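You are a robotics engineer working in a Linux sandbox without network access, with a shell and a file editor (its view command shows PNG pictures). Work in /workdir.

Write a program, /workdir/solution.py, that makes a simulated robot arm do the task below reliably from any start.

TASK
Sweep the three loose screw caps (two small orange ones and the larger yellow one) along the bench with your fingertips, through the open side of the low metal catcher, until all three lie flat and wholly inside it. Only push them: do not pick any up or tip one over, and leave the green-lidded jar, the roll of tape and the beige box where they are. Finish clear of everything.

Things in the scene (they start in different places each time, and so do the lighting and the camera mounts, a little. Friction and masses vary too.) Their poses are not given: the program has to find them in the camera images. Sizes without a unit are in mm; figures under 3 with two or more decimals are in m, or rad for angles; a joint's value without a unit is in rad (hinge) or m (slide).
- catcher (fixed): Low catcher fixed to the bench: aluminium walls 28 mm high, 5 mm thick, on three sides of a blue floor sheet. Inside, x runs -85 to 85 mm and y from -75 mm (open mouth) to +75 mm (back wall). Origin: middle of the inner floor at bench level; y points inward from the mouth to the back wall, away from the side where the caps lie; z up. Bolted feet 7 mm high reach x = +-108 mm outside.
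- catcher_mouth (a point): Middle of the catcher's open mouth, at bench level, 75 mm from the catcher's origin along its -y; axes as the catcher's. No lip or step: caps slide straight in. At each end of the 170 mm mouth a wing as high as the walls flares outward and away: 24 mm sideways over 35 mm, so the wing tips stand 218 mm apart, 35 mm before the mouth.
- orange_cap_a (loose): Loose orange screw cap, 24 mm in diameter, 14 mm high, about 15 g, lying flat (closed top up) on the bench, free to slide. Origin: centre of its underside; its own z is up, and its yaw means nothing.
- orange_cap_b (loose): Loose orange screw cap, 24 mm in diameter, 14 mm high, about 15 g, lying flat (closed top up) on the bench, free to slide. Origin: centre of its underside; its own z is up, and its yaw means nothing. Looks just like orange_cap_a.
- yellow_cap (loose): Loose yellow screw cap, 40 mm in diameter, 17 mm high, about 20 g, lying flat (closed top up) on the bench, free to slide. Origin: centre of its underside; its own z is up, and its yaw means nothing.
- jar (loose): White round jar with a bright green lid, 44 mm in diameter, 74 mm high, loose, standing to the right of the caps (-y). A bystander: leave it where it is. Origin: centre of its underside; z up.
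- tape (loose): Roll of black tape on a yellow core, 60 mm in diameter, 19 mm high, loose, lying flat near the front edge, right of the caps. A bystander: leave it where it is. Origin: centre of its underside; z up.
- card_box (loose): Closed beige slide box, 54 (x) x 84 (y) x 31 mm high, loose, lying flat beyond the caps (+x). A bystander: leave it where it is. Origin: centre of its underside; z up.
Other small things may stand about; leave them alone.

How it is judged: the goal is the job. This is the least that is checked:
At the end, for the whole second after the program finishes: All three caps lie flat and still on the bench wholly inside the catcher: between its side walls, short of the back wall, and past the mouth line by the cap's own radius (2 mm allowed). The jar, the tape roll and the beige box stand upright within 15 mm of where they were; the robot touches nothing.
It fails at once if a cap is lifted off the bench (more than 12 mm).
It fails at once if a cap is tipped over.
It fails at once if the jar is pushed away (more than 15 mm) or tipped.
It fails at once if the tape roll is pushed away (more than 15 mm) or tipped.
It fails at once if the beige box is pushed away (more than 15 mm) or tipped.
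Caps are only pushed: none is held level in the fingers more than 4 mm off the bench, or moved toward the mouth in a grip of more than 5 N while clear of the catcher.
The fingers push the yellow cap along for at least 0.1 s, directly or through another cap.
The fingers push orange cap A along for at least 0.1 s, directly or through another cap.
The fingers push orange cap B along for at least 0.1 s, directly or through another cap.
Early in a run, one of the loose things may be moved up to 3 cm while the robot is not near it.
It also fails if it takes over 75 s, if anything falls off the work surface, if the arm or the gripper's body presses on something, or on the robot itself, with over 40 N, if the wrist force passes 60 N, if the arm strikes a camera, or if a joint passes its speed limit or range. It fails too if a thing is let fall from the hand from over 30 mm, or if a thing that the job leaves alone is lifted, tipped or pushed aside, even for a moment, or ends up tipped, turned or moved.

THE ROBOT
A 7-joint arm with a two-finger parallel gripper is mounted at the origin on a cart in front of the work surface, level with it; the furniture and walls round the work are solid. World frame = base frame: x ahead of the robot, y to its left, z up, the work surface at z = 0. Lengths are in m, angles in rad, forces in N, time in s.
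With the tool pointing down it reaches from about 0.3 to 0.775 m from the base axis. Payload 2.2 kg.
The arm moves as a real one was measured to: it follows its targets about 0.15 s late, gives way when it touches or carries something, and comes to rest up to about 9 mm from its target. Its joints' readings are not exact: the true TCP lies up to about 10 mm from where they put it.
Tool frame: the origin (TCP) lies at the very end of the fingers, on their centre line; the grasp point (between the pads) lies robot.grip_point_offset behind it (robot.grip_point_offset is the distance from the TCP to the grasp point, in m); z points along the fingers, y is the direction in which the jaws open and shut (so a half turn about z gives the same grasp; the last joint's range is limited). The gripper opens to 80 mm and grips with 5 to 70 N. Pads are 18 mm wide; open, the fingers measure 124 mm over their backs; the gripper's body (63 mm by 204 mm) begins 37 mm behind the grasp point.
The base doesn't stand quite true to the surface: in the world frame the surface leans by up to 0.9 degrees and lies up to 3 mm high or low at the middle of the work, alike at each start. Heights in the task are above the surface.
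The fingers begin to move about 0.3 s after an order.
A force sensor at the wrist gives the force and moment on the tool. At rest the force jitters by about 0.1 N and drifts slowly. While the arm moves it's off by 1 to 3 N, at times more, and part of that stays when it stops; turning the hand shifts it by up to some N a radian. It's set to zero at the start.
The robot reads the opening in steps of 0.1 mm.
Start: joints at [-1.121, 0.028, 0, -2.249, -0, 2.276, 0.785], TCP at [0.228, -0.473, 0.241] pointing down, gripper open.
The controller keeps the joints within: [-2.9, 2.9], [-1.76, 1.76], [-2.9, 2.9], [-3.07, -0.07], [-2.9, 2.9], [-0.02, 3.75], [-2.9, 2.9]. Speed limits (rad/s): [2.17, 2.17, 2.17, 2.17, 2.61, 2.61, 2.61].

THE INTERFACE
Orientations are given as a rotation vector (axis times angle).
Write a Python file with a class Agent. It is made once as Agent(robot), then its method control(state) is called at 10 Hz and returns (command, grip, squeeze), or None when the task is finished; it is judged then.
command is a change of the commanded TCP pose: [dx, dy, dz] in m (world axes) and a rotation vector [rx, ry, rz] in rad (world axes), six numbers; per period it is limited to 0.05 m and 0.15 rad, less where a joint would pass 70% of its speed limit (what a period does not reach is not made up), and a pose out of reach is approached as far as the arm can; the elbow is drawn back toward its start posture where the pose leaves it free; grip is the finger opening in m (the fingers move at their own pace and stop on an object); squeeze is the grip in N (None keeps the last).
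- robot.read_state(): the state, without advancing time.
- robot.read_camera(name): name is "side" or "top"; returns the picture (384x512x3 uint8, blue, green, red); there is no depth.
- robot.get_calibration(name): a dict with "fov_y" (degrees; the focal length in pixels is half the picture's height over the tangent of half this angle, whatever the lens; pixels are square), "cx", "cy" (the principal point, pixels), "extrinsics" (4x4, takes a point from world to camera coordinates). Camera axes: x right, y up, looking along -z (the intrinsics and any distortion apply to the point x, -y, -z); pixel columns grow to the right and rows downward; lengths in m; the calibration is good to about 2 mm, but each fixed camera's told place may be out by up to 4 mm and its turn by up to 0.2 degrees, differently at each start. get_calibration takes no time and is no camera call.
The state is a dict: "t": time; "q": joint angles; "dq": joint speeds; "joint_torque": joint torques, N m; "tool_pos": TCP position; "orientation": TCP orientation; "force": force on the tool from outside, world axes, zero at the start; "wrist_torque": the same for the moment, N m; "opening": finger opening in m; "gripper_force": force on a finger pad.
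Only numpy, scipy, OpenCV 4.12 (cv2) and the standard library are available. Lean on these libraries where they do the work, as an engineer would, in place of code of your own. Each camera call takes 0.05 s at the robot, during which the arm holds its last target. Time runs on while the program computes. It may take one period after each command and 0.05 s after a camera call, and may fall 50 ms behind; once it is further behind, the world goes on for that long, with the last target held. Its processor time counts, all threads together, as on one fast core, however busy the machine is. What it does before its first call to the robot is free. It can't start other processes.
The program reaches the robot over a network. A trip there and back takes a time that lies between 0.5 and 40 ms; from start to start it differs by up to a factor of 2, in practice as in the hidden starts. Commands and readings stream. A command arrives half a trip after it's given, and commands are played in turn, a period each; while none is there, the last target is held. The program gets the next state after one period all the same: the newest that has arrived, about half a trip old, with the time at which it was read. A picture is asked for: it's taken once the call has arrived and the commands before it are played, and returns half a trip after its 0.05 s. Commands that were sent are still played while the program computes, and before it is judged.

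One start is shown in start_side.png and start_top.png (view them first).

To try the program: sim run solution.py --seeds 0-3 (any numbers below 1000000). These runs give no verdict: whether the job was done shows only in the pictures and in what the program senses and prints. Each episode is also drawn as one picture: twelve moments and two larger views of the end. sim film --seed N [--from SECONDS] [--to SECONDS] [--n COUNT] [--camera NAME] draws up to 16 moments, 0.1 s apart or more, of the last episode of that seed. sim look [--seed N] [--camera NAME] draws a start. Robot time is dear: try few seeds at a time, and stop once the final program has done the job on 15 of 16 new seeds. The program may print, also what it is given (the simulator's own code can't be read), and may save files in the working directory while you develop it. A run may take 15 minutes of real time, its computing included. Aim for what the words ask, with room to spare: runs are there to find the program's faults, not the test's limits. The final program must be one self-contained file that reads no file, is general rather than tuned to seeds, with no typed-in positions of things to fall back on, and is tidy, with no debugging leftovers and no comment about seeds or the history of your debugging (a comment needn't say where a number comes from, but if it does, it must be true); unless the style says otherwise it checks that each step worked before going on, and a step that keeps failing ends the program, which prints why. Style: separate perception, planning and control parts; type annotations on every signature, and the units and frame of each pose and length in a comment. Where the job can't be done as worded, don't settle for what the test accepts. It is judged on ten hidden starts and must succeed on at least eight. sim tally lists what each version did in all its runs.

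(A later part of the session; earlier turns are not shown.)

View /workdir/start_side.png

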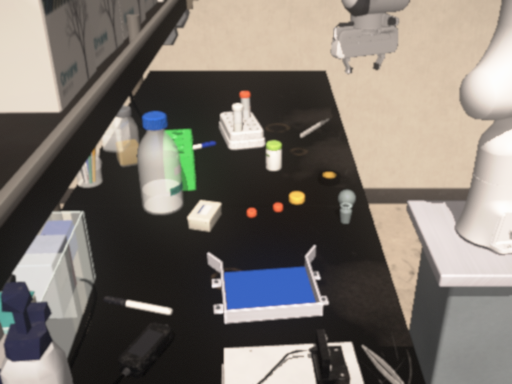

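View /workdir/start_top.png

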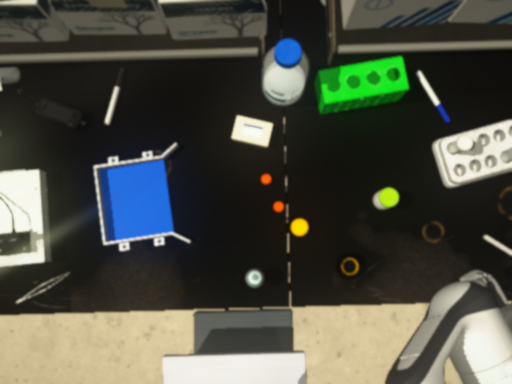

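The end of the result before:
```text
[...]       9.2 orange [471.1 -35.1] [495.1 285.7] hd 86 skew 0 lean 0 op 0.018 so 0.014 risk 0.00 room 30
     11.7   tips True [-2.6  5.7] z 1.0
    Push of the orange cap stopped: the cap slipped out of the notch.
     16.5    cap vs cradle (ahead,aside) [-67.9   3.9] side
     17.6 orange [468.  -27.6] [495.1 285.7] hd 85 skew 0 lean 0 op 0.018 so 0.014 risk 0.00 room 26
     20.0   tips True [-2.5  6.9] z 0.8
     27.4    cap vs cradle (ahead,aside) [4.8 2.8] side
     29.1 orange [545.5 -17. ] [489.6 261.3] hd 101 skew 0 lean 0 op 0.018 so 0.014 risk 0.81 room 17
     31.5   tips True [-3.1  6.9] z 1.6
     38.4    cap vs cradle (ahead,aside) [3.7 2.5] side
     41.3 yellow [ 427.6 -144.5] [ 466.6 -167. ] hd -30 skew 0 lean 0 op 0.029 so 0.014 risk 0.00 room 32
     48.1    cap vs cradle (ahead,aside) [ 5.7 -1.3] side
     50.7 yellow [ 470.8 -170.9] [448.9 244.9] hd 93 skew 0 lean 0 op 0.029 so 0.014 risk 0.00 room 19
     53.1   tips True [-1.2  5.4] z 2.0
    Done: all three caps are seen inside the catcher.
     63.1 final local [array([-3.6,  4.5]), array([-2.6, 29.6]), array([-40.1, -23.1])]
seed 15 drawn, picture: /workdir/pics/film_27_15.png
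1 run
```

```bash
cd /workdir; awk 'length>100{print FILENAME": "FNR}' solution.py; python3 -m pyflakes solution.py 2>&1 | head; wc -l solution.py; sed -n '1,400p' solution.py
```

```bash
cd /workdir; sed -n '400,745p' solution.py
```

```text
966 solution.py
"""Sweep three screw caps into a low catcher with the fingertips.

The fingers are held a little closer together than a cap is wide, so that the cap
rides in the notch between them without being gripped. Each cap is pushed straight
in; one that lies where the gripper's body would hit something is first pushed into
the open.

Lengths are in m, angles in rad, forces in N and times in s. Frames:
  map      world axes as the top camera sees them, z = 0 on the bench
  robot    world axes as the joint readings give them (a few mm off the map)
  catcher  origin in the middle of its floor, y from the mouth to the back wall
  hand     origin at the TCP; forward (the way the notch faces), sideways (along
           the jaws) and up
"""
from __future__ import annotations

from collections import deque
from dataclasses import dataclass
from itertools import product
from typing import Any, Generator, Iterator

import cv2
import numpy as np
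from scipy.cluster.vq import kmeans2
from scipy.ndimage import binary_dilation, binary_fill_holes
from scipy.optimize import linear_sum_assignment
from scipy.spatial.transform import Rotation

Array = np.ndarray
Command = tuple[Array, float, float]  # TCP change (m, rad, world axes), opening (m), grip (N)
Steps = Generator[Command, None, Any]  # an action: one command per control period


class TaskFailure(Exception):
    """A step cannot be made to work; the message says why."""


# ------------------------------------------------------------------ things and sizes


@dataclass(frozen=True)
class CapKind:
    name: str
    count: int
    radius: float  # m
    height: float  # m
    hues: tuple[int, int]  # OpenCV hue range
    openings: tuple[float, float]  # m, finger gaps that cradle it: usual, narrow


ORANGE = CapKind("orange", 2, 0.012, 0.014, (0, 16), (0.018, 0.015))
YELLOW = CapKind("yellow", 1, 0.020, 0.017, (15, 33), (0.029, 0.023))
CAP_KINDS = (ORANGE, YELLOW)

CATCHER_HALF = np.array([0.085, 0.075])  # m, catcher frame, inner floor
WALL_HEIGHT, WALL_THICKNESS = 0.028, 0.005  # m
WING = np.array([0.024, -0.035])  # m, catcher frame, from the mouth's +x end to the wing tip
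BOX_SIZE, BOX_HEIGHT = np.array([0.054, 0.084]), 0.031  # m
TAPE_RADIUS, TAPE_CORE_RADIUS, TAPE_HEIGHT = 0.030, 0.017, 0.019  # m
CLUTTER_HEIGHT = 0.11  # m, assumed for the jar and for everything of unknown size
PAD_HALF_WIDTH = 0.009  # m, hand frame, forward
PICTURE_SHAPE = (384, 512)  # rows, columns


def direction(angle: float) -> Array:
    """Horizontal unit vector at `angle` (rad) from +x."""
    return np.array([np.cos(angle), np.sin(angle)])


def bearing(vector: Array) -> float:
    """Angle (rad) of a horizontal vector from +x."""
    return float(np.arctan2(vector[1], vector[0]))


def axes(angle: float) -> Array:
    """Rows: the x and y axes of a plane frame turned by `angle` (rad)."""
    return np.array([direction(angle), direction(angle + np.pi / 2)])


def at_height(xy: Array, z: float) -> Array:
    """Points (..., 2) raised to height `z` (m), in the same frame."""
    return np.concatenate([xy, np.full(np.shape(xy)[:-1] + (1,), z)], axis=-1)


def polyline(corners: Array, spacing: float) -> Array:
    """Points along `corners`, at most `spacing` (m) apart, in the same frame."""
    legs = [np.linspace(a, b, int(np.linalg.norm(b - a) / spacing) + 2)
            for a, b in zip(corners[:-1], corners[1:])]
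    return np.vstack(legs)


def distance_to_segment(points: Array, start: Array, end: Array) -> Array:
    """Distance (m) from xy points to the segment from `start` to `end`, all in one frame."""
    span, offsets = end - start, points - start
    along = np.clip(offsets @ span / max(span @ span, 1e-12), 0, 1)
    return np.linalg.norm(offsets - along[..., None] * span, axis=-1)


@dataclass(eq=False)
class Cap:
    kind: CapKind
    xy: Array  # m, map frame
    seen_by: str | None = "top"  # the camera that gave xy; None if xy is only expected
    pushed_from: Array | None = None  # m, map frame; set from a push until the cap is next seen

    def surprise(self, xy: Array) -> float:
        """How far (m) `xy` (m, map frame) is from where this cap could be.

        A pushed cap may have been left anywhere along the way, but its end is likeliest.
        """
        from_expected = float(np.linalg.norm(xy - self.xy))
        if self.pushed_from is None:
            return from_expected
        return float(distance_to_segment(xy, self.pushed_from, self.xy)) + 0.05 * from_expected


@dataclass(frozen=True)
class Catcher:
    centre: Array  # m, map frame
    inward: float  # rad, map frame, direction from the mouth to the back wall

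    def to_map(self, local: Array) -> Array:
        """Catcher frame to map frame, m."""
        return self.centre + local @ axes(self.inward - np.pi / 2)

    def to_local(self, xy: Array) -> Array:
        """Map frame to catcher frame, m."""
        return (xy - self.centre) @ axes(self.inward - np.pi / 2).T

    def walls(self) -> Array:
        """Corners of the walls' centre line from wing tip to wing tip: m, map frame."""
        mouth = np.array([CATCHER_HALF[0] + WALL_THICKNESS / 2, -CATCHER_HALF[1]])
        side = np.array([mouth + WING, mouth, CATCHER_HALF + WALL_THICKNESS / 2])
        return self.to_map(np.vstack([side, side[::-1] * [-1, 1]]))

    def holds(self, cap: Cap) -> bool:
        """Whether the cap is between the walls with its rim 12 mm or more past the mouth."""
        local = self.to_local(cap.xy)
        between_walls = np.all(np.abs(local) < CATCHER_HALF)
        return bool(between_walls and local[1] - cap.kind.radius > 0.012 - CATCHER_HALF[1])


# ------------------------------------------------------------------------ perception


class Camera:
    """Pinhole camera; points are in m, map frame, and pixels are (column, row)."""

    def __init__(self, calibration: dict[str, Any]) -> None:
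        extrinsics = np.asarray(calibration["extrinsics"], float)
        self.rotation = np.diag([1.0, -1.0, -1.0]) @ extrinsics[:3, :3]
        self.position = -extrinsics[:3, :3].T @ extrinsics[:3, 3]
        self.focal = PICTURE_SHAPE[0] / 2 / np.tan(np.radians(calibration["fov_y"]) / 2)
        self.principal = np.array([calibration["cx"], calibration["cy"]])

    def project(self, points: Array) -> Array:
        local = (points - self.position) @ self.rotation.T
        return local[..., :2] / local[..., 2:] * self.focal + self.principal

    def on_plane(self, pixels: Array, z: float) -> Array:
        """Where the pixels' rays meet the level plane at height `z`: xy."""
        rays = at_height((pixels - self.principal) / self.focal, 1.0) @ self.rotation
        return self.position[:2] + rays[..., :2] * (z - self.position[2]) / rays[..., 2:]

    def pixel_size(self, point: Array) -> float:
        """Width (m) that one pixel covers at `point`."""
        return float((point - self.position) @ self.rotation[2] / self.focal)

    def silhouette(self, points: Array) -> Array:
        """Mask of the convex hull of `points` (n, 3)."""
        mask = np.zeros(PICTURE_SHAPE, np.uint8)
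        hull = cv2.convexHull(np.round(self.project(points)).astype(np.int32))
        cv2.fillConvexPoly(mask, hull, 1)
        return mask > 0


def circle(centre: Array, radius: float, count: int = 24) -> Array:
    """Points on a level circle: m, in the frame of `centre` (xy)."""
    return centre + radius * direction(np.linspace(0, 2 * np.pi, count, endpoint=False)).T


def outlines(mask: Array) -> list[Array]:
    """Outer contour of each blob, as (n, 2) pixels."""
    contours, _ = cv2.findContours(mask.astype(np.uint8), cv2.RETR_EXTERNAL, cv2.CHAIN_APPROX_NONE)
    return [contour[:, 0].astype(np.float32) for contour in contours]


def fit_rectangle(points: Array) -> tuple[Array, Array, float]:
    """Centre (m), short and long side (m) and the short side's direction (rad) round xy points."""
    centre, sides, degrees = cv2.minAreaRect((points * 1000).astype(np.float32))
    angle = np.radians(degrees) + (np.pi / 2 if sides[0] > sides[1] else 0.0)
    return np.array(centre) / 1000, np.sort(sides) / 1000, angle


def blue_pixels(picture: Array) -> Array:
    """Mask of the pixels as blue as the catcher's floor."""
    return cv2.subtract(picture[..., 0], picture[..., 2]) > 55


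def find_caps(camera: Camera, picture: Array, kind: CapKind) -> list[Array]:
    """Centres (m, map frame) of the blobs with this kind's colour and size."""
    hue, saturation, _ = cv2.split(cv2.cvtColor(picture, cv2.COLOR_BGR2HSV))
    hue = np.where(hue > 170, 0, hue)
    warm = (cv2.subtract(picture[..., 2], picture[..., 0]) > 65) & (saturation > 90)
    mask = (warm & (hue >= kind.hues[0]) & (hue <= kind.hues[1])).astype(np.uint8)
    mask = cv2.morphologyEx(mask, cv2.MORPH_OPEN, np.ones((3, 3), np.uint8))
    # The catcher's blue bleeds into the rim of a cap lying on it: give that rim back.
    mask |= binary_dilation(mask) & binary_dilation(blue_pixels(picture), iterations=3)
    count, labels, stats, centroids = cv2.connectedComponentsWithStats(mask)
    found = []
    for label in range(1, count):
        centre = at_height(camera.on_plane(centroids[label], kind.height / 2), kind.height / 2)
        sight = (camera.position - centre) / np.linalg.norm(camera.position - centre)
        area = (np.pi * kind.radius ** 2 * sight[2]
                + 2 * kind.radius * kind.height * np.hypot(*sight[:2]))
        share = stats[label, cv2.CC_STAT_AREA] * camera.pixel_size(centre) ** 2 / area
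        if 0.65 < share < 1.6:
            found.append(centre[:2])
        elif kind.count == 2 and 1.6 <= share < 3.0:
            pixels = np.argwhere(labels == label)[:, ::-1].astype(float)
            ends = pixels[[pixels[:, 0].argmin(), pixels[:, 0].argmax()]]
            found.extend(camera.on_plane(kmeans2(pixels, ends, minit="matrix")[0], kind.height / 2))
    return found


def find_catcher(camera: Camera, picture: Array, caps_xy: Array) -> Catcher | None:
    """The catcher, from its blue floor; its mouth faces `caps_xy` (m, map frame)."""
    for outline in outlines(blue_pixels(picture)):
        centre, sides, angle = fit_rectangle(camera.on_plane(outline, 0.0))
        if np.all(np.abs(sides - 2 * CATCHER_HALF[::-1]) < 0.012):
            inward = direction(angle) * np.sign(direction(angle) @ (centre - caps_xy))
            return Catcher(centre, bearing(inward))
    return None


def find_box(camera: Camera, pale: Array, near: Array, within: float) -> Array | None:
    """Corners of the box-sized blob of `pale` that is `within` of `near` (m, map frame).

    Only each blob's core is fitted, which parts the box from things it seems to touch.
    """
    inset, blur = 0.018, 0.005  # m; blur and the box's sides make it look larger
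    pixel = camera.pixel_size(at_height(camera.position[:2], BOX_HEIGHT))
    filled = binary_fill_holes(pale).astype(np.uint8)
    depth = cv2.distanceTransform(filled, cv2.DIST_L2, cv2.DIST_MASK_PRECISE)
    best, least = None, 0.009
    for outline in outlines(depth * pixel > inset):
        centre, sides, angle = fit_rectangle(camera.on_plane(outline, BOX_HEIGHT))
        misfit = np.abs(sides + 2 * inset - blur - BOX_SIZE).max()
        if misfit < least and np.linalg.norm(centre - near) < within:
            corners = np.array([[1, 1], [1, -1], [-1, -1], [-1, 1]]) * (BOX_SIZE + blur) / 2
            best, least = centre + corners @ axes(angle), misfit
    return best


def find_tape(camera: Camera, picture: Array) -> Array | None:
    """Centre (m, map frame) of the tape roll, of which only the yellow core shows."""
    radius = TAPE_CORE_RADIUS / camera.pixel_size(at_height(camera.position[:2], TAPE_HEIGHT))
    half = int(1.7 * radius)
    from_centre = np.hypot(*np.mgrid[-half:half + 1, -half:half + 1])
    ring = np.exp(-((from_centre - radius) / 1.8) ** 2).astype(np.float32)
    yellowness = cv2.subtract(picture[..., 1], picture[..., 0]).astype(np.float32)
    _, score, _, corner = cv2.minMaxLoc(cv2.matchTemplate(yellowness, ring, cv2.TM_CCOEFF_NORMED))
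    return camera.on_plane(np.array(corner) + half, TAPE_HEIGHT) if score > 0.6 else None


def find_fingertips(camera: Camera, picture: Array, guess: Array, heading: float,
                    opening: float) -> Array | None:
    """TCP (m, map frame) of upright fingers resting on the bench near `guess` (m, map frame).

    A drawing of the fingers' light grey backs is matched to the picture.
    """
    zoom, reach = 4, np.array([11, 8])  # search range in pixels
    # m, hand frame: convex pieces of a finger as (out from the pad's face, up)
    pieces = ([(0.0085, 0.001), (0.0145, 0.001), (0.0145, 0.016), (0.0085, 0.016)],
              [(0.0085, 0.016), (0.0145, 0.016), (0.024, 0.031), (0.010, 0.031)],
              [(0.010, 0.031), (0.024, 0.031), (0.024, 0.046), (0.012, 0.046)])
    forward, sideways = axes(heading)
    shapes = [camera.project(np.array(
        [[*(guess + side * (opening / 2 + out) * sideways + face * PAD_HALF_WIDTH * forward), up]
         for out, up in piece for face in (-1, 1)])) for side in (-1, 1) for piece in pieces]
    corners = np.vstack(shapes)
    tcp_pixel = camera.project(at_height(guess, 0.0))
    top_row = camera.project(at_height(guess, 0.028))[1]
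    low = np.floor([corners[:, 0].min() - 2, top_row]).astype(int)
    high = np.ceil(corners.max(axis=0) + [2, 4]).astype(int)
    if np.any(low < reach) or np.any(high + reach > PICTURE_SHAPE[::-1]):
        return None
    drawing = np.zeros((high - low)[::-1] * zoom, np.float32)
    for shape in shapes:
        hull = cv2.convexHull(np.round((shape - low + 0.5) * zoom - 0.5).astype(np.int32))
        cv2.fillConvexPoly(drawing, hull, 1.0)
    (left, top), (right, bottom) = low - reach, high + reach
    patch = picture[top:bottom, left:right].astype(np.float32)
    warmth = np.maximum(patch[..., 2] - patch[..., 0], 0)  # high on a cap in front of the fingers
    greyness = np.maximum(patch.min(axis=2) - 0.6 * warmth, 15)
    scores = cv2.matchTemplate(
        cv2.resize(greyness, None, fx=zoom, fy=zoom, interpolation=cv2.INTER_CUBIC),
        cv2.GaussianBlur(drawing, (0, 0), 0.8 * zoom), cv2.TM_CCOEFF_NORMED)
    _, score, _, corner = cv2.minMaxLoc(scores)
    if score < 0.8:
        return None
    return camera.on_plane(tcp_pixel + np.array(corner) / zoom - reach, 0.0)


class Scene:
    """What is on the bench, in the map frame, kept up to date from the two cameras."""

    CAMERA_DISAGREEMENT = 0.035  # m, most by which the cameras differ as calibrated
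    SIDE_NOISE = 0.007  # m, least shift for which the side camera overrules the top one
    TRACKING_RANGE = 0.08  # m, farthest a cap is looked for from where it could be

    def __init__(self, robot: Any) -> None:
        self.robot = robot
        self.top = Camera(robot.get_calibration("top"))
        self.side = Camera(robot.get_calibration("side"))
        self.caps: list[Cap] = []
        self.catcher: Catcher | None = None
        self.box: Array | None = None  # m, corners
        self.tape: Array | None = None  # m, centre
        self.clutter = np.zeros(PICTURE_SHAPE, bool)  # top picture: all other standing things

    def discover(self) -> str | None:
        """Find everything from scratch; returns what is missing, if anything."""
        top, side = self.robot.read_camera("top"), self.robot.read_camera("side")
        caps, offsets = [], []
        for kind in CAP_KINDS:
            # Only things lying on the bench appear at the same place in both views.
            from_top = np.reshape(find_caps(self.top, top, kind), (-1, 2))
            from_side = np.reshape(find_caps(self.side, side, kind), (-1, 2))
            apart = np.linalg.norm(from_top[:, None] - from_side[None], axis=2)
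            matches = zip(*linear_sum_assignment(np.minimum(apart, self.CAMERA_DISAGREEMENT)))
            pairs = sorted(matches, key=apart.__getitem__)[:kind.count]
            if len(pairs) < kind.count or apart[pairs[-1]] > self.CAMERA_DISAGREEMENT:
                return f"the {kind.name} caps"
            caps += [Cap(kind, from_top[i]) for i, _ in pairs]
            offsets += [from_top[i] - from_side[j] for i, j in pairs]
        self.caps = caps
        self.side.position[:2] += np.median(offsets, axis=0)
        self.catcher = find_catcher(self.top, top, np.mean([cap.xy for cap in caps], axis=0))
        if self.catcher is None:
            return "the catcher"
        self._update_obstacles(top, self._hidden_by_arm())
        return "the beige box" if self.box is None else None

    def update(self) -> None:
        """Look again; whatever the arm hides keeps its last known place."""
        top, side = self.robot.read_camera("top"), self.robot.read_camera("side")
        hidden = self._hidden_by_arm()
        for kind in CAP_KINDS:
            from_top = [xy for xy in find_caps(self.top, top, kind)
                        if not np.any(hidden & self._covering(xy[None], 0.001, kind.height))]
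            found = from_top + [xy for xy in find_caps(self.side, side, kind)
                                if all(np.linalg.norm(xy - t) > 2 * kind.radius for t in from_top)]
            caps = [cap for cap in self.caps if cap.kind is kind]
            apart = np.array([[cap.surprise(xy) for xy in found] for cap in caps])
            for i, j in zip(*linear_sum_assignment(np.minimum(apart, self.TRACKING_RANGE))):
                camera = "top" if j < len(from_top) else "side"
                is_worse = caps[i].seen_by == "top" and camera == "side"
                if (self.SIDE_NOISE if is_worse else 0.0) <= apart[i, j] < self.TRACKING_RANGE:
                    caps[i].xy, caps[i].seen_by, caps[i].pushed_from = found[j], camera, None
        self._update_obstacles(top, hidden)

    def follow_cap(self, cap: Cap) -> Array | None:
        """Where (m, map frame) a cap that is being pushed can be seen, if anywhere.

        The side camera looks into the notch; the top one finds a cap left behind.
        """
        twins = [other for other in self.caps if other is not cap and other.kind is cap.kind]
        for name, camera in (("side", self.side), ("top", self.top)):
            found = [xy for xy in find_caps(camera, self.robot.read_camera(name), cap.kind)
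                     if cap.surprise(xy) < self.TRACKING_RANGE
                     and all(cap.surprise(xy) < twin.surprise(xy) for twin in twins)]
            if found:
                return min(found, key=cap.surprise)
        return None

    def side_bearing(self, xy: Array) -> float:
        """Direction (rad, map frame) of the side camera from `xy` (m, map frame)."""
        return bearing(self.side.position[:2] - xy)

    def fingertips(self, guess: Array, heading: float, opening: float) -> Array | None:
        """See `find_fingertips`."""
        return find_fingertips(self.side, self.robot.read_camera("side"), guess, heading, opening)

    def bystanders(self) -> Array:
        """Outline points of all that must not be touched: rows of x, y, height (m, map frame)."""
        edges = [outline[::2] for outline in outlines(self.clutter)]
        points = [at_height(self.top.on_plane(edge, z), CLUTTER_HEIGHT)
                  for edge in edges for z in (0.0, CLUTTER_HEIGHT)]
        points.append(at_height(polyline(self.box[[0, 1, 2, 3, 0]], 0.005), BOX_HEIGHT))
        if self.tape is not None:
            points.append(at_height(circle(self.tape, TAPE_RADIUS), TAPE_HEIGHT))
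        return np.vstack(points)

    def _hidden_by_arm(self) -> Array:
        """Top-picture mask that generously covers the hand, wrist and forearm."""
        state = self.robot.read_state()
        tcp = np.asarray(state["tool_pos"])
        along_fingers = Rotation.from_rotvec(state["orientation"]).apply([0, 0, 1])
        hand, wrist = tcp - 0.08 * along_fingers, tcp - 0.28 * along_fingers
```

```text
        hand, wrist = tcp - 0.08 * along_fingers, tcp - 0.28 * along_fingers
        outward = wrist[:2] / np.linalg.norm(wrist[:2])
        # (centre, radius): m, robot frame
        discs = [(tcp, 0.06), (hand, 0.125), (wrist, 0.08),
                 (wrist - at_height(0.09 * outward, 0.0), 0.135),
                 (at_height(0.15 * outward, 0.65), 0.13)]
        return self.top.silhouette(np.vstack([at_height(circle(c[:2], r), c[2]) for c, r in discs]))

    def _update_obstacles(self, picture: Array, hidden: Array) -> None:
        bright = (picture.max(axis=2) > 75) & ~hidden
        for cap in self.caps:
            bright &= ~self.top.silhouette(
                at_height(circle(cap.xy, cap.kind.radius + 0.006), cap.kind.height / 2))
        pale = bright & (picture.min(axis=2) > 100)
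        if self.box is None:
            box = find_box(self.top, pale, np.mean([cap.xy for cap in self.caps], axis=0), 0.3)
        else:
            box = find_box(self.top, pale, self.box.mean(axis=0), 0.06)
        tape = find_tape(self.top, picture)
        if box is not None and not np.any(hidden & self._covering(box, 0.005, BOX_HEIGHT)):
            self.box = box
        if tape is not None:
            self.tape = tape
        if self.box is not None:
            bright &= ~self._covering(self.box, 0.008, BOX_HEIGHT)
        bright &= ~self._covering(self.catcher.walls(), 0.022, WALL_HEIGHT)
        # Closing fills bottle necks; opening removes seams, stains and scratches.
        kernel = cv2.getStructuringElement(cv2.MORPH_ELLIPSE, (7, 7))
        closed = cv2.morphologyEx(bright.astype(np.uint8), cv2.MORPH_CLOSE, kernel)
        solid = cv2.morphologyEx(closed, cv2.MORPH_OPEN, kernel) > 0
        near_hidden = cv2.dilate(hidden.astype(np.uint8), kernel) > 0
        self.clutter = solid | (self.clutter & near_hidden)

    def _covering(self, corners: Array, margin: float, height: float) -> Array:
        """Top-picture mask of a prism on `corners`, grown by `margin` (m, map frame)."""
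        rim = np.vstack([circle(corner, margin) for corner in corners])
        return self.top.silhouette(np.vstack([at_height(rim, 0.0), at_height(rim, height)]))


# -------------------------------------------------------------------------- planning

BACK_OFF = 0.008  # m, the fingers draw back from the cap by this much before rising


@dataclass(frozen=True)
class Push:
    """One straight push, made with the hand at a fixed orientation."""

    cap: Cap
    start: Array  # m, map frame, the cap's centre before
    goal: Array  # m, map frame, the cap's centre after
    heading: float  # rad, map frame, the way the notch faces
    lean: float  # rad, forward tilt of the hand over the cap
    opening: float  # m
    standoff: float  # m, from the cap to where the fingers come down

    @property
    def nest(self) -> float:
        """How far (m, hand frame) the cradled cap's centre is ahead of the TCP."""
        kind = self.cap.kind
        overhang = (kind.height - PAD_HALF_WIDTH * np.sin(self.lean)) * np.tan(self.lean)
        return (np.sqrt(kind.radius ** 2 - self.opening ** 2 / 4)
                + PAD_HALF_WIDTH / np.cos(self.lean) + overhang)

    def route(self) -> Array:
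        """TCP waypoints (m, map frame): landing, first contact, end, drawn back."""
        behind = self.nest + np.array([[self.standoff], [0.0], [0.0], [BACK_OFF]])
        caps = np.array([self.start, self.start, self.goal, self.goal])
        return caps - behind * direction(self.heading)


def hand_blocks(opening: float, lean: float) -> Array:
    """Blocks round the hand as it touches the bench.

    Rows: underside's height, forward centre, forward half-length, sideways half-width
    (m, hand frame but with heights from the bench).
    """
    # m, along the fingers from the TCP: start, end, then half-thickness and half-width
    start, end, thick, wide = np.array([
        (0.000, 0.018, PAD_HALF_WIDTH, opening / 2 + 0.016),  # fingertips
        (0.018, 0.046, 0.011, opening / 2 + 0.024),  # finger roots
        (0.038, 0.110, 0.0315, 0.102),  # body, with 8 mm to spare below it
        (0.100, 0.200, 0.055, 0.055)]).T  # wrist
    sin, cos = np.sin(lean), np.cos(lean)
    return np.column_stack([start * cos + (PAD_HALF_WIDTH - thick) * sin, (start + end) / 2 * sin,
                            (end - start) / 2 * sin + thick * cos, wide])


def hand_clearance(push: Push, stations: Array, obstacles: Array) -> Array:
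    """Least level distance (m) from each obstacle (x, y, height) to the hand.

    The TCP passes through `stations`; both are in m, map frame.
    """
    frame = axes(push.heading).T
    forward, sideways = ((obstacles[:, :2] @ frame).T[:, :, None] - (stations @ frame).T[:, None])
    least = np.full(len(obstacles), np.inf)
    for underside, centre, half_length, half_width in hand_blocks(push.opening, push.lean):
        tall = obstacles[:, 2] > underside
        squared = (np.maximum(np.abs(forward[tall] - centre) - half_length, 0) ** 2
                   + np.maximum(np.abs(sideways[tall]) - half_width, 0) ** 2)
        least[tall] = np.minimum(least[tall], np.sqrt(squared.min(axis=1)))
    return least


def crowding(clearance: float, wanted: float, least: float) -> float:
    """Cost of a clearance (m): 0 from `wanted` up, 1 at contact, infinite below `least`."""
    return np.inf if clearance < least else max(0.0, 1 - clearance / wanted) ** 2


class Planner:
    """Chooses the push with the most room round it, in one state of the scene."""

    GOAL_DEPTHS = (0.030, 0.005, -0.020)  # m, catcher y, for the first, second and third cap
    GOAL_LANES = (0.0, -0.018, 0.018, -0.036, 0.036)  # m, catcher x
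    SKEWS = np.radians([0, -15, 15, -28, 28])  # notch's heading less the push's direction
    STANDOFFS = (0.014, 0.007)  # m: usual, short
    STAGING_COURSES = np.radians(np.arange(-60, 151, 15))  # within the last joint's range
    STAGING_LENGTHS = (0.045, 0.07, 0.095)  # m
    STAGING_LEANS = np.radians([0, 15, 24])  # leaning draws the body away from things behind
    STAGING_COST = 1.5  # as much as passing a bystander at 11 mm
    EASY_COST = 0.1  # a staging push must leave the cap where a plain delivery works

    def __init__(self, scene: Scene) -> None:
        self.catcher, self.caps = scene.catcher, scene.caps
        self.bystanders = scene.bystanders()
        self.walls = at_height(polyline(self.catcher.walls(), 0.008), WALL_HEIGHT)
        self.waiting = [cap for cap in self.caps if not self.catcher.holds(cap)]

    def next_push(self) -> Push | None:
        """The best delivery, or a push into the open if that makes for a better one."""
        best, least = self._cheapest(
            [option for cap in self.waiting for option in self._deliveries(cap, cap.xy)])
        if least <= self.STAGING_COST:
            return best
        onward: dict[bytes, float] = {}  # cost of the delivery from each staging goal
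        stagings = [option for cap in self.waiting for option in self._stagings(cap)]
        for push, cost in sorted(stagings, key=lambda option: option[1]):
            if cost >= least:
                break
            place = push.goal.tobytes()
            if cost + onward.get(place, 0.0) >= least or (cost := cost + self.risk(push)) >= least:
                continue
            if place not in onward:
                easy = [option for option in self._deliveries(push.cap, push.goal)
                        if option[1] < self.EASY_COST]
                onward[place] = self._cheapest(easy)[1]
            if cost + onward[place] < least:
                best, least = push, cost + onward[place]
        return best

    def risk(self, push: Push) -> float:
        """Cost of coming close to things during the push; infinite if too close."""
        stations = polyline(push.route(), 0.008)
        radius = push.cap.kind.radius

        def room(obstacles: Array) -> float:
            to_cap = distance_to_segment(obstacles[:, :2], push.start, push.goal) - radius
            near = to_cap < 0.16
            to_hand = hand_clearance(push, stations, obstacles[near])
            return min(to_hand.min(initial=np.inf), to_cap.min())

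        cost = 10 * crowding(room(self.bystanders), 0.018, 0.004)
        if np.isinf(cost):
            return cost
        cost += 4 * crowding(room(self.walls) - WALL_THICKNESS / 2, 0.012, 0.003)
        others = [cap for cap in self.caps if cap is not push.cap]
        centres = np.array([at_height(cap.xy, cap.kind.height) for cap in others])
        radii = np.array([cap.kind.radius for cap in others])
        landing = hand_clearance(push, stations[:1], centres) - radii
        to_cap = distance_to_segment(centres[:, :2], push.start, push.goal) - radius
        passing = np.minimum(hand_clearance(push, stations, centres), to_cap) - radii
        # Coming down on another cap could tip it; brushing past one only slides it.
        return (cost + 4 * crowding(landing.min(), 0.010, 0.003)
                + min(crowding(passing.min(), 0.008, -np.inf), 6.0))

    def _cheapest(self, options: list[tuple[Push, float]]) -> tuple[Push | None, float]:
        """The option whose own cost plus risk is least, with that sum."""
        best, least = None, np.inf
        for push, cost in sorted(options, key=lambda option: option[1]):
            if cost < least and (cost := cost + self.risk(push)) < least:
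                best, least = push, cost
        return best, least

    def _deliveries(self, cap: Cap, start: Array) -> Iterator[tuple[Push, float]]:
        """Pushes from `start` (m, map frame) into the catcher, each with its own cost."""
        depth = self.GOAL_DEPTHS[len(self.caps) - len(self.waiting)]
        for lane in self.GOAL_LANES:
            goal = self.catcher.to_map(np.array([lane, depth]))
            if (goal - start) @ direction(self.catcher.inward) > 0.6 * np.linalg.norm(goal - start):
                for push, cost in self._variants(cap, start, goal, 0.0):
                    yield push, cost + abs(lane)

    def _stagings(self, cap: Cap) -> Iterator[tuple[Push, float]]:
        """Short pushes to a new place on the bench, each with its own cost."""
        for course, length, lean in product(
                self.STAGING_COURSES, self.STAGING_LENGTHS, self.STAGING_LEANS):
            goal = cap.xy + length * direction(course)
            for push, cost in self._variants(cap, cap.xy, goal, lean):
                yield push, cost + self.STAGING_COST + 0.5 * lean + length

    def _variants(self, cap: Cap, start: Array, goal: Array,
                  lean: float) -> Iterator[tuple[Push, float]]:
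        """Ways to hold the hand between `start` and `goal` (m, map frame), with their costs."""
        course = bearing(goal - start)
        skews = self.SKEWS if lean == 0 else self.SKEWS[:1]
        for skew, opening, standoff in product(skews, cap.kind.openings, self.STANDOFFS):
            # The cap stays cradled only while it is driven well within the notch's angle.
            if abs(skew) < 0.75 * np.arcsin(opening / 2 / cap.kind.radius):
                cramped = int(opening < cap.kind.openings[0]) + int(standoff < self.STANDOFFS[0])
                yield (Push(cap, start, goal, course + skew, lean, opening, standoff),
                       2 * skew ** 2 + 0.4 * cramped)


# --------------------------------------------------------------------------- control

PERIOD = 0.1  # s
SQUEEZE = 5.0  # N, the lightest there is; the fingers never close on anything


def hand_rotation(pose: Array) -> Rotation:
    """Tool orientation for a pose: x, y, z (m, robot frame), heading, lean (rad)."""
    return Rotation.from_euler("ZYX", [pose[3], pose[4], np.pi])


class FrictionModel:
    """Predicts how far the target must lead the TCP to overcome friction.

    It covers the shoulder, elbow and wrist, which move the TCP in the arm's upright
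    plane; uncorrected, the fingertips bob by several mm whenever one of them reverses.
    """

    SHOULDER = np.array([0.0, 0.333])  # m, (outward, up) from the base
    LINKS = np.array([[0.0825, 0.316], [-0.0825, 0.384]])  # m, upper arm and forearm, upright
    SENSES = np.array([1.0, -1.0, -1.0])  # +1 if the joint's positive turn pitches outward
    # Lead for each joint (columns) turning positively; rows: outward (m), up (m), pitch (rad).
    LEADS = np.array([[0.0018, 0.0018, 0.0016], [-0.003, 0.0, -0.0003], [0.0, 0.0, -0.016]])
    REVERSAL = 0.001  # rad of wanted joint travel that loads the friction fully

    def __init__(self) -> None:
        self.load = np.zeros(3)  # -1 to 1 for each joint

    def lead(self, q: Array, tcp: Array, stride: Array) -> Array:
        """Lead for the next `stride` (both m and rad, world axes).

        `q` holds the joint angles (rad) and `tcp` is in m, robot frame.
        """
        outward, across = axes(bearing(tcp))
        elbow = self.SHOULDER + self.LINKS[0] @ axes(-q[1])
        wrist = elbow + self.LINKS[1] @ axes(q[3] - q[1])
        levers = [outward @ tcp[:2], tcp[2]] - np.array([self.SHOULDER, elbow, wrist])
        jacobian = np.array([levers[:, 1], -levers[:, 0], np.ones(3)]) * self.SENSES
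        in_plane = [outward @ stride[:2], stride[2], across @ stride[3:5]]
        turns = np.linalg.solve(jacobian, in_plane)
        self.load = np.clip(self.load + turns / self.REVERSAL, -1, 1)
        out, up, pitch = self.LEADS @ self.load
        return np.r_[out * outward, up, pitch * across, 0.0]


class Arm:
    """Follows poses: x, y, z (m, robot frame), heading, lean (rad).

    The compliant arm stops several mm from its target, so the target is the wanted pose
    plus the predicted friction lead plus a trim that integrates the remaining error.
    """

    POSITION_GAIN, ROTATION_GAIN = 0.3, 0.1  # share of the error trimmed per period
    MAX_TRIM = np.array([0.02] * 3 + [0.06] * 3)  # m and rad
    TURN_RATE = 1.0  # rad/s
    DESCENT_SPEED, TOUCH_SPEED = 0.12, 0.015  # m/s
    TOUCH_FORCE = 3.0  # N

    def __init__(self, state: dict[str, Any]) -> None:
        self.state = state
        forward = Rotation.from_rotvec(state["orientation"]).apply([1, 0, 0])
        self.pose = np.array([*state["tool_pos"], bearing(forward), 0.0])
        self.recent = deque([self.pose] * 3, maxlen=3)
        self.friction = FrictionModel()
        self.trim = np.zeros(6)  # m and rad, world axes
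        self.target_position = self.pose[:3]  # m, robot frame, as last commanded
        self.target_rotation = hand_rotation(self.pose)
        self.opening = float(state["opening"])  # m, wanted

    @property
    def position(self) -> Array:
        """Measured TCP: m, robot frame."""
        return np.asarray(self.state["tool_pos"])

    @property
    def force(self) -> Array:
        """Measured force on the tool: N, world axes."""
        return np.asarray(self.state["force"])

    def turn_to(self, pose: Array) -> Array:
        """Rotation vector (rad, world axes) from the measured orientation to that of `pose`."""
        measured = Rotation.from_rotvec(self.state["orientation"])
        return (hand_rotation(pose) * measured.inv()).as_rotvec()

    def step(self, pose: Array) -> Command:
        """The command that makes `pose` the wanted one."""
        due = 0.8 * self.recent[0] + 0.2 * self.recent[1]  # where the lagging arm should be
        motion = self.recent[2] - self.recent[0]
        error = due[:3] - self.position
        sweep = np.linalg.norm(motion[:2])
        if sweep > 0.004:  # camera calls upset the timing of a sweep, so only its line counts
            error[:2] -= motion[:2] * (error[:2] @ motion[:2]) / sweep ** 2
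        if np.linalg.norm(motion[:3]) < 0.028 and np.linalg.norm(motion[3:]) < 0.05:
            self.trim += np.r_[self.POSITION_GAIN * error, self.ROTATION_GAIN * self.turn_to(due)]
            self.trim = np.clip(self.trim, -self.MAX_TRIM, self.MAX_TRIM)
        stride = np.r_[(pose - self.pose)[:3],
                       (hand_rotation(pose) * hand_rotation(self.pose).inv()).as_rotvec()]
        lead = self.trim + self.friction.lead(self.state["q"], pose[:3], stride)
        position = pose[:3] + lead[:3]
        rotation = Rotation.from_rotvec(lead[3:]) * hand_rotation(pose)
        change = np.r_[position - self.target_position,
                       (rotation * self.target_rotation.inv()).as_rotvec()]
        self.pose, self.target_position, self.target_rotation = pose, position, rotation
        self.recent.append(pose)
        return change, self.opening, SQUEEZE

    def glide(self, legs: list[tuple[Array, float]]) -> Array:
        """One pose per period through (pose, speed in m/s) legs, with eased corners."""
        strides, previous = [], self.pose
        for pose, speed in legs:
            change = pose - previous
            duration = max(np.linalg.norm(change[:3]) / speed,
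                           np.linalg.norm(change[3:]) / self.TURN_RATE)
            count = max(1, int(np.ceil(duration / PERIOD)))
            strides += [change / count] * count
            previous = pose
        eased = np.apply_along_axis(np.convolve, 0, strides, np.ones(3) / 3)
        return self.pose + np.cumsum(eased, axis=0)

    def move(self, goal: Array, speed: float) -> Steps:
        """Go straight to the pose `goal` at `speed` (m/s)."""
        for pose in self.glide([(goal, speed)]):
            yield self.step(pose)

    def await_opening(self, patience: float = 1.5) -> Steps:
        """Wait up to `patience` (s); returns whether the fingers reached their opening."""
        for _ in range(round(patience / PERIOD)):
            if abs(self.state["opening"] - self.opening) < 0.001:
                return True
            yield self.step(self.pose)
        return False

    def settle(self, tolerance: float, patience: float = 1.2) -> Steps:
```

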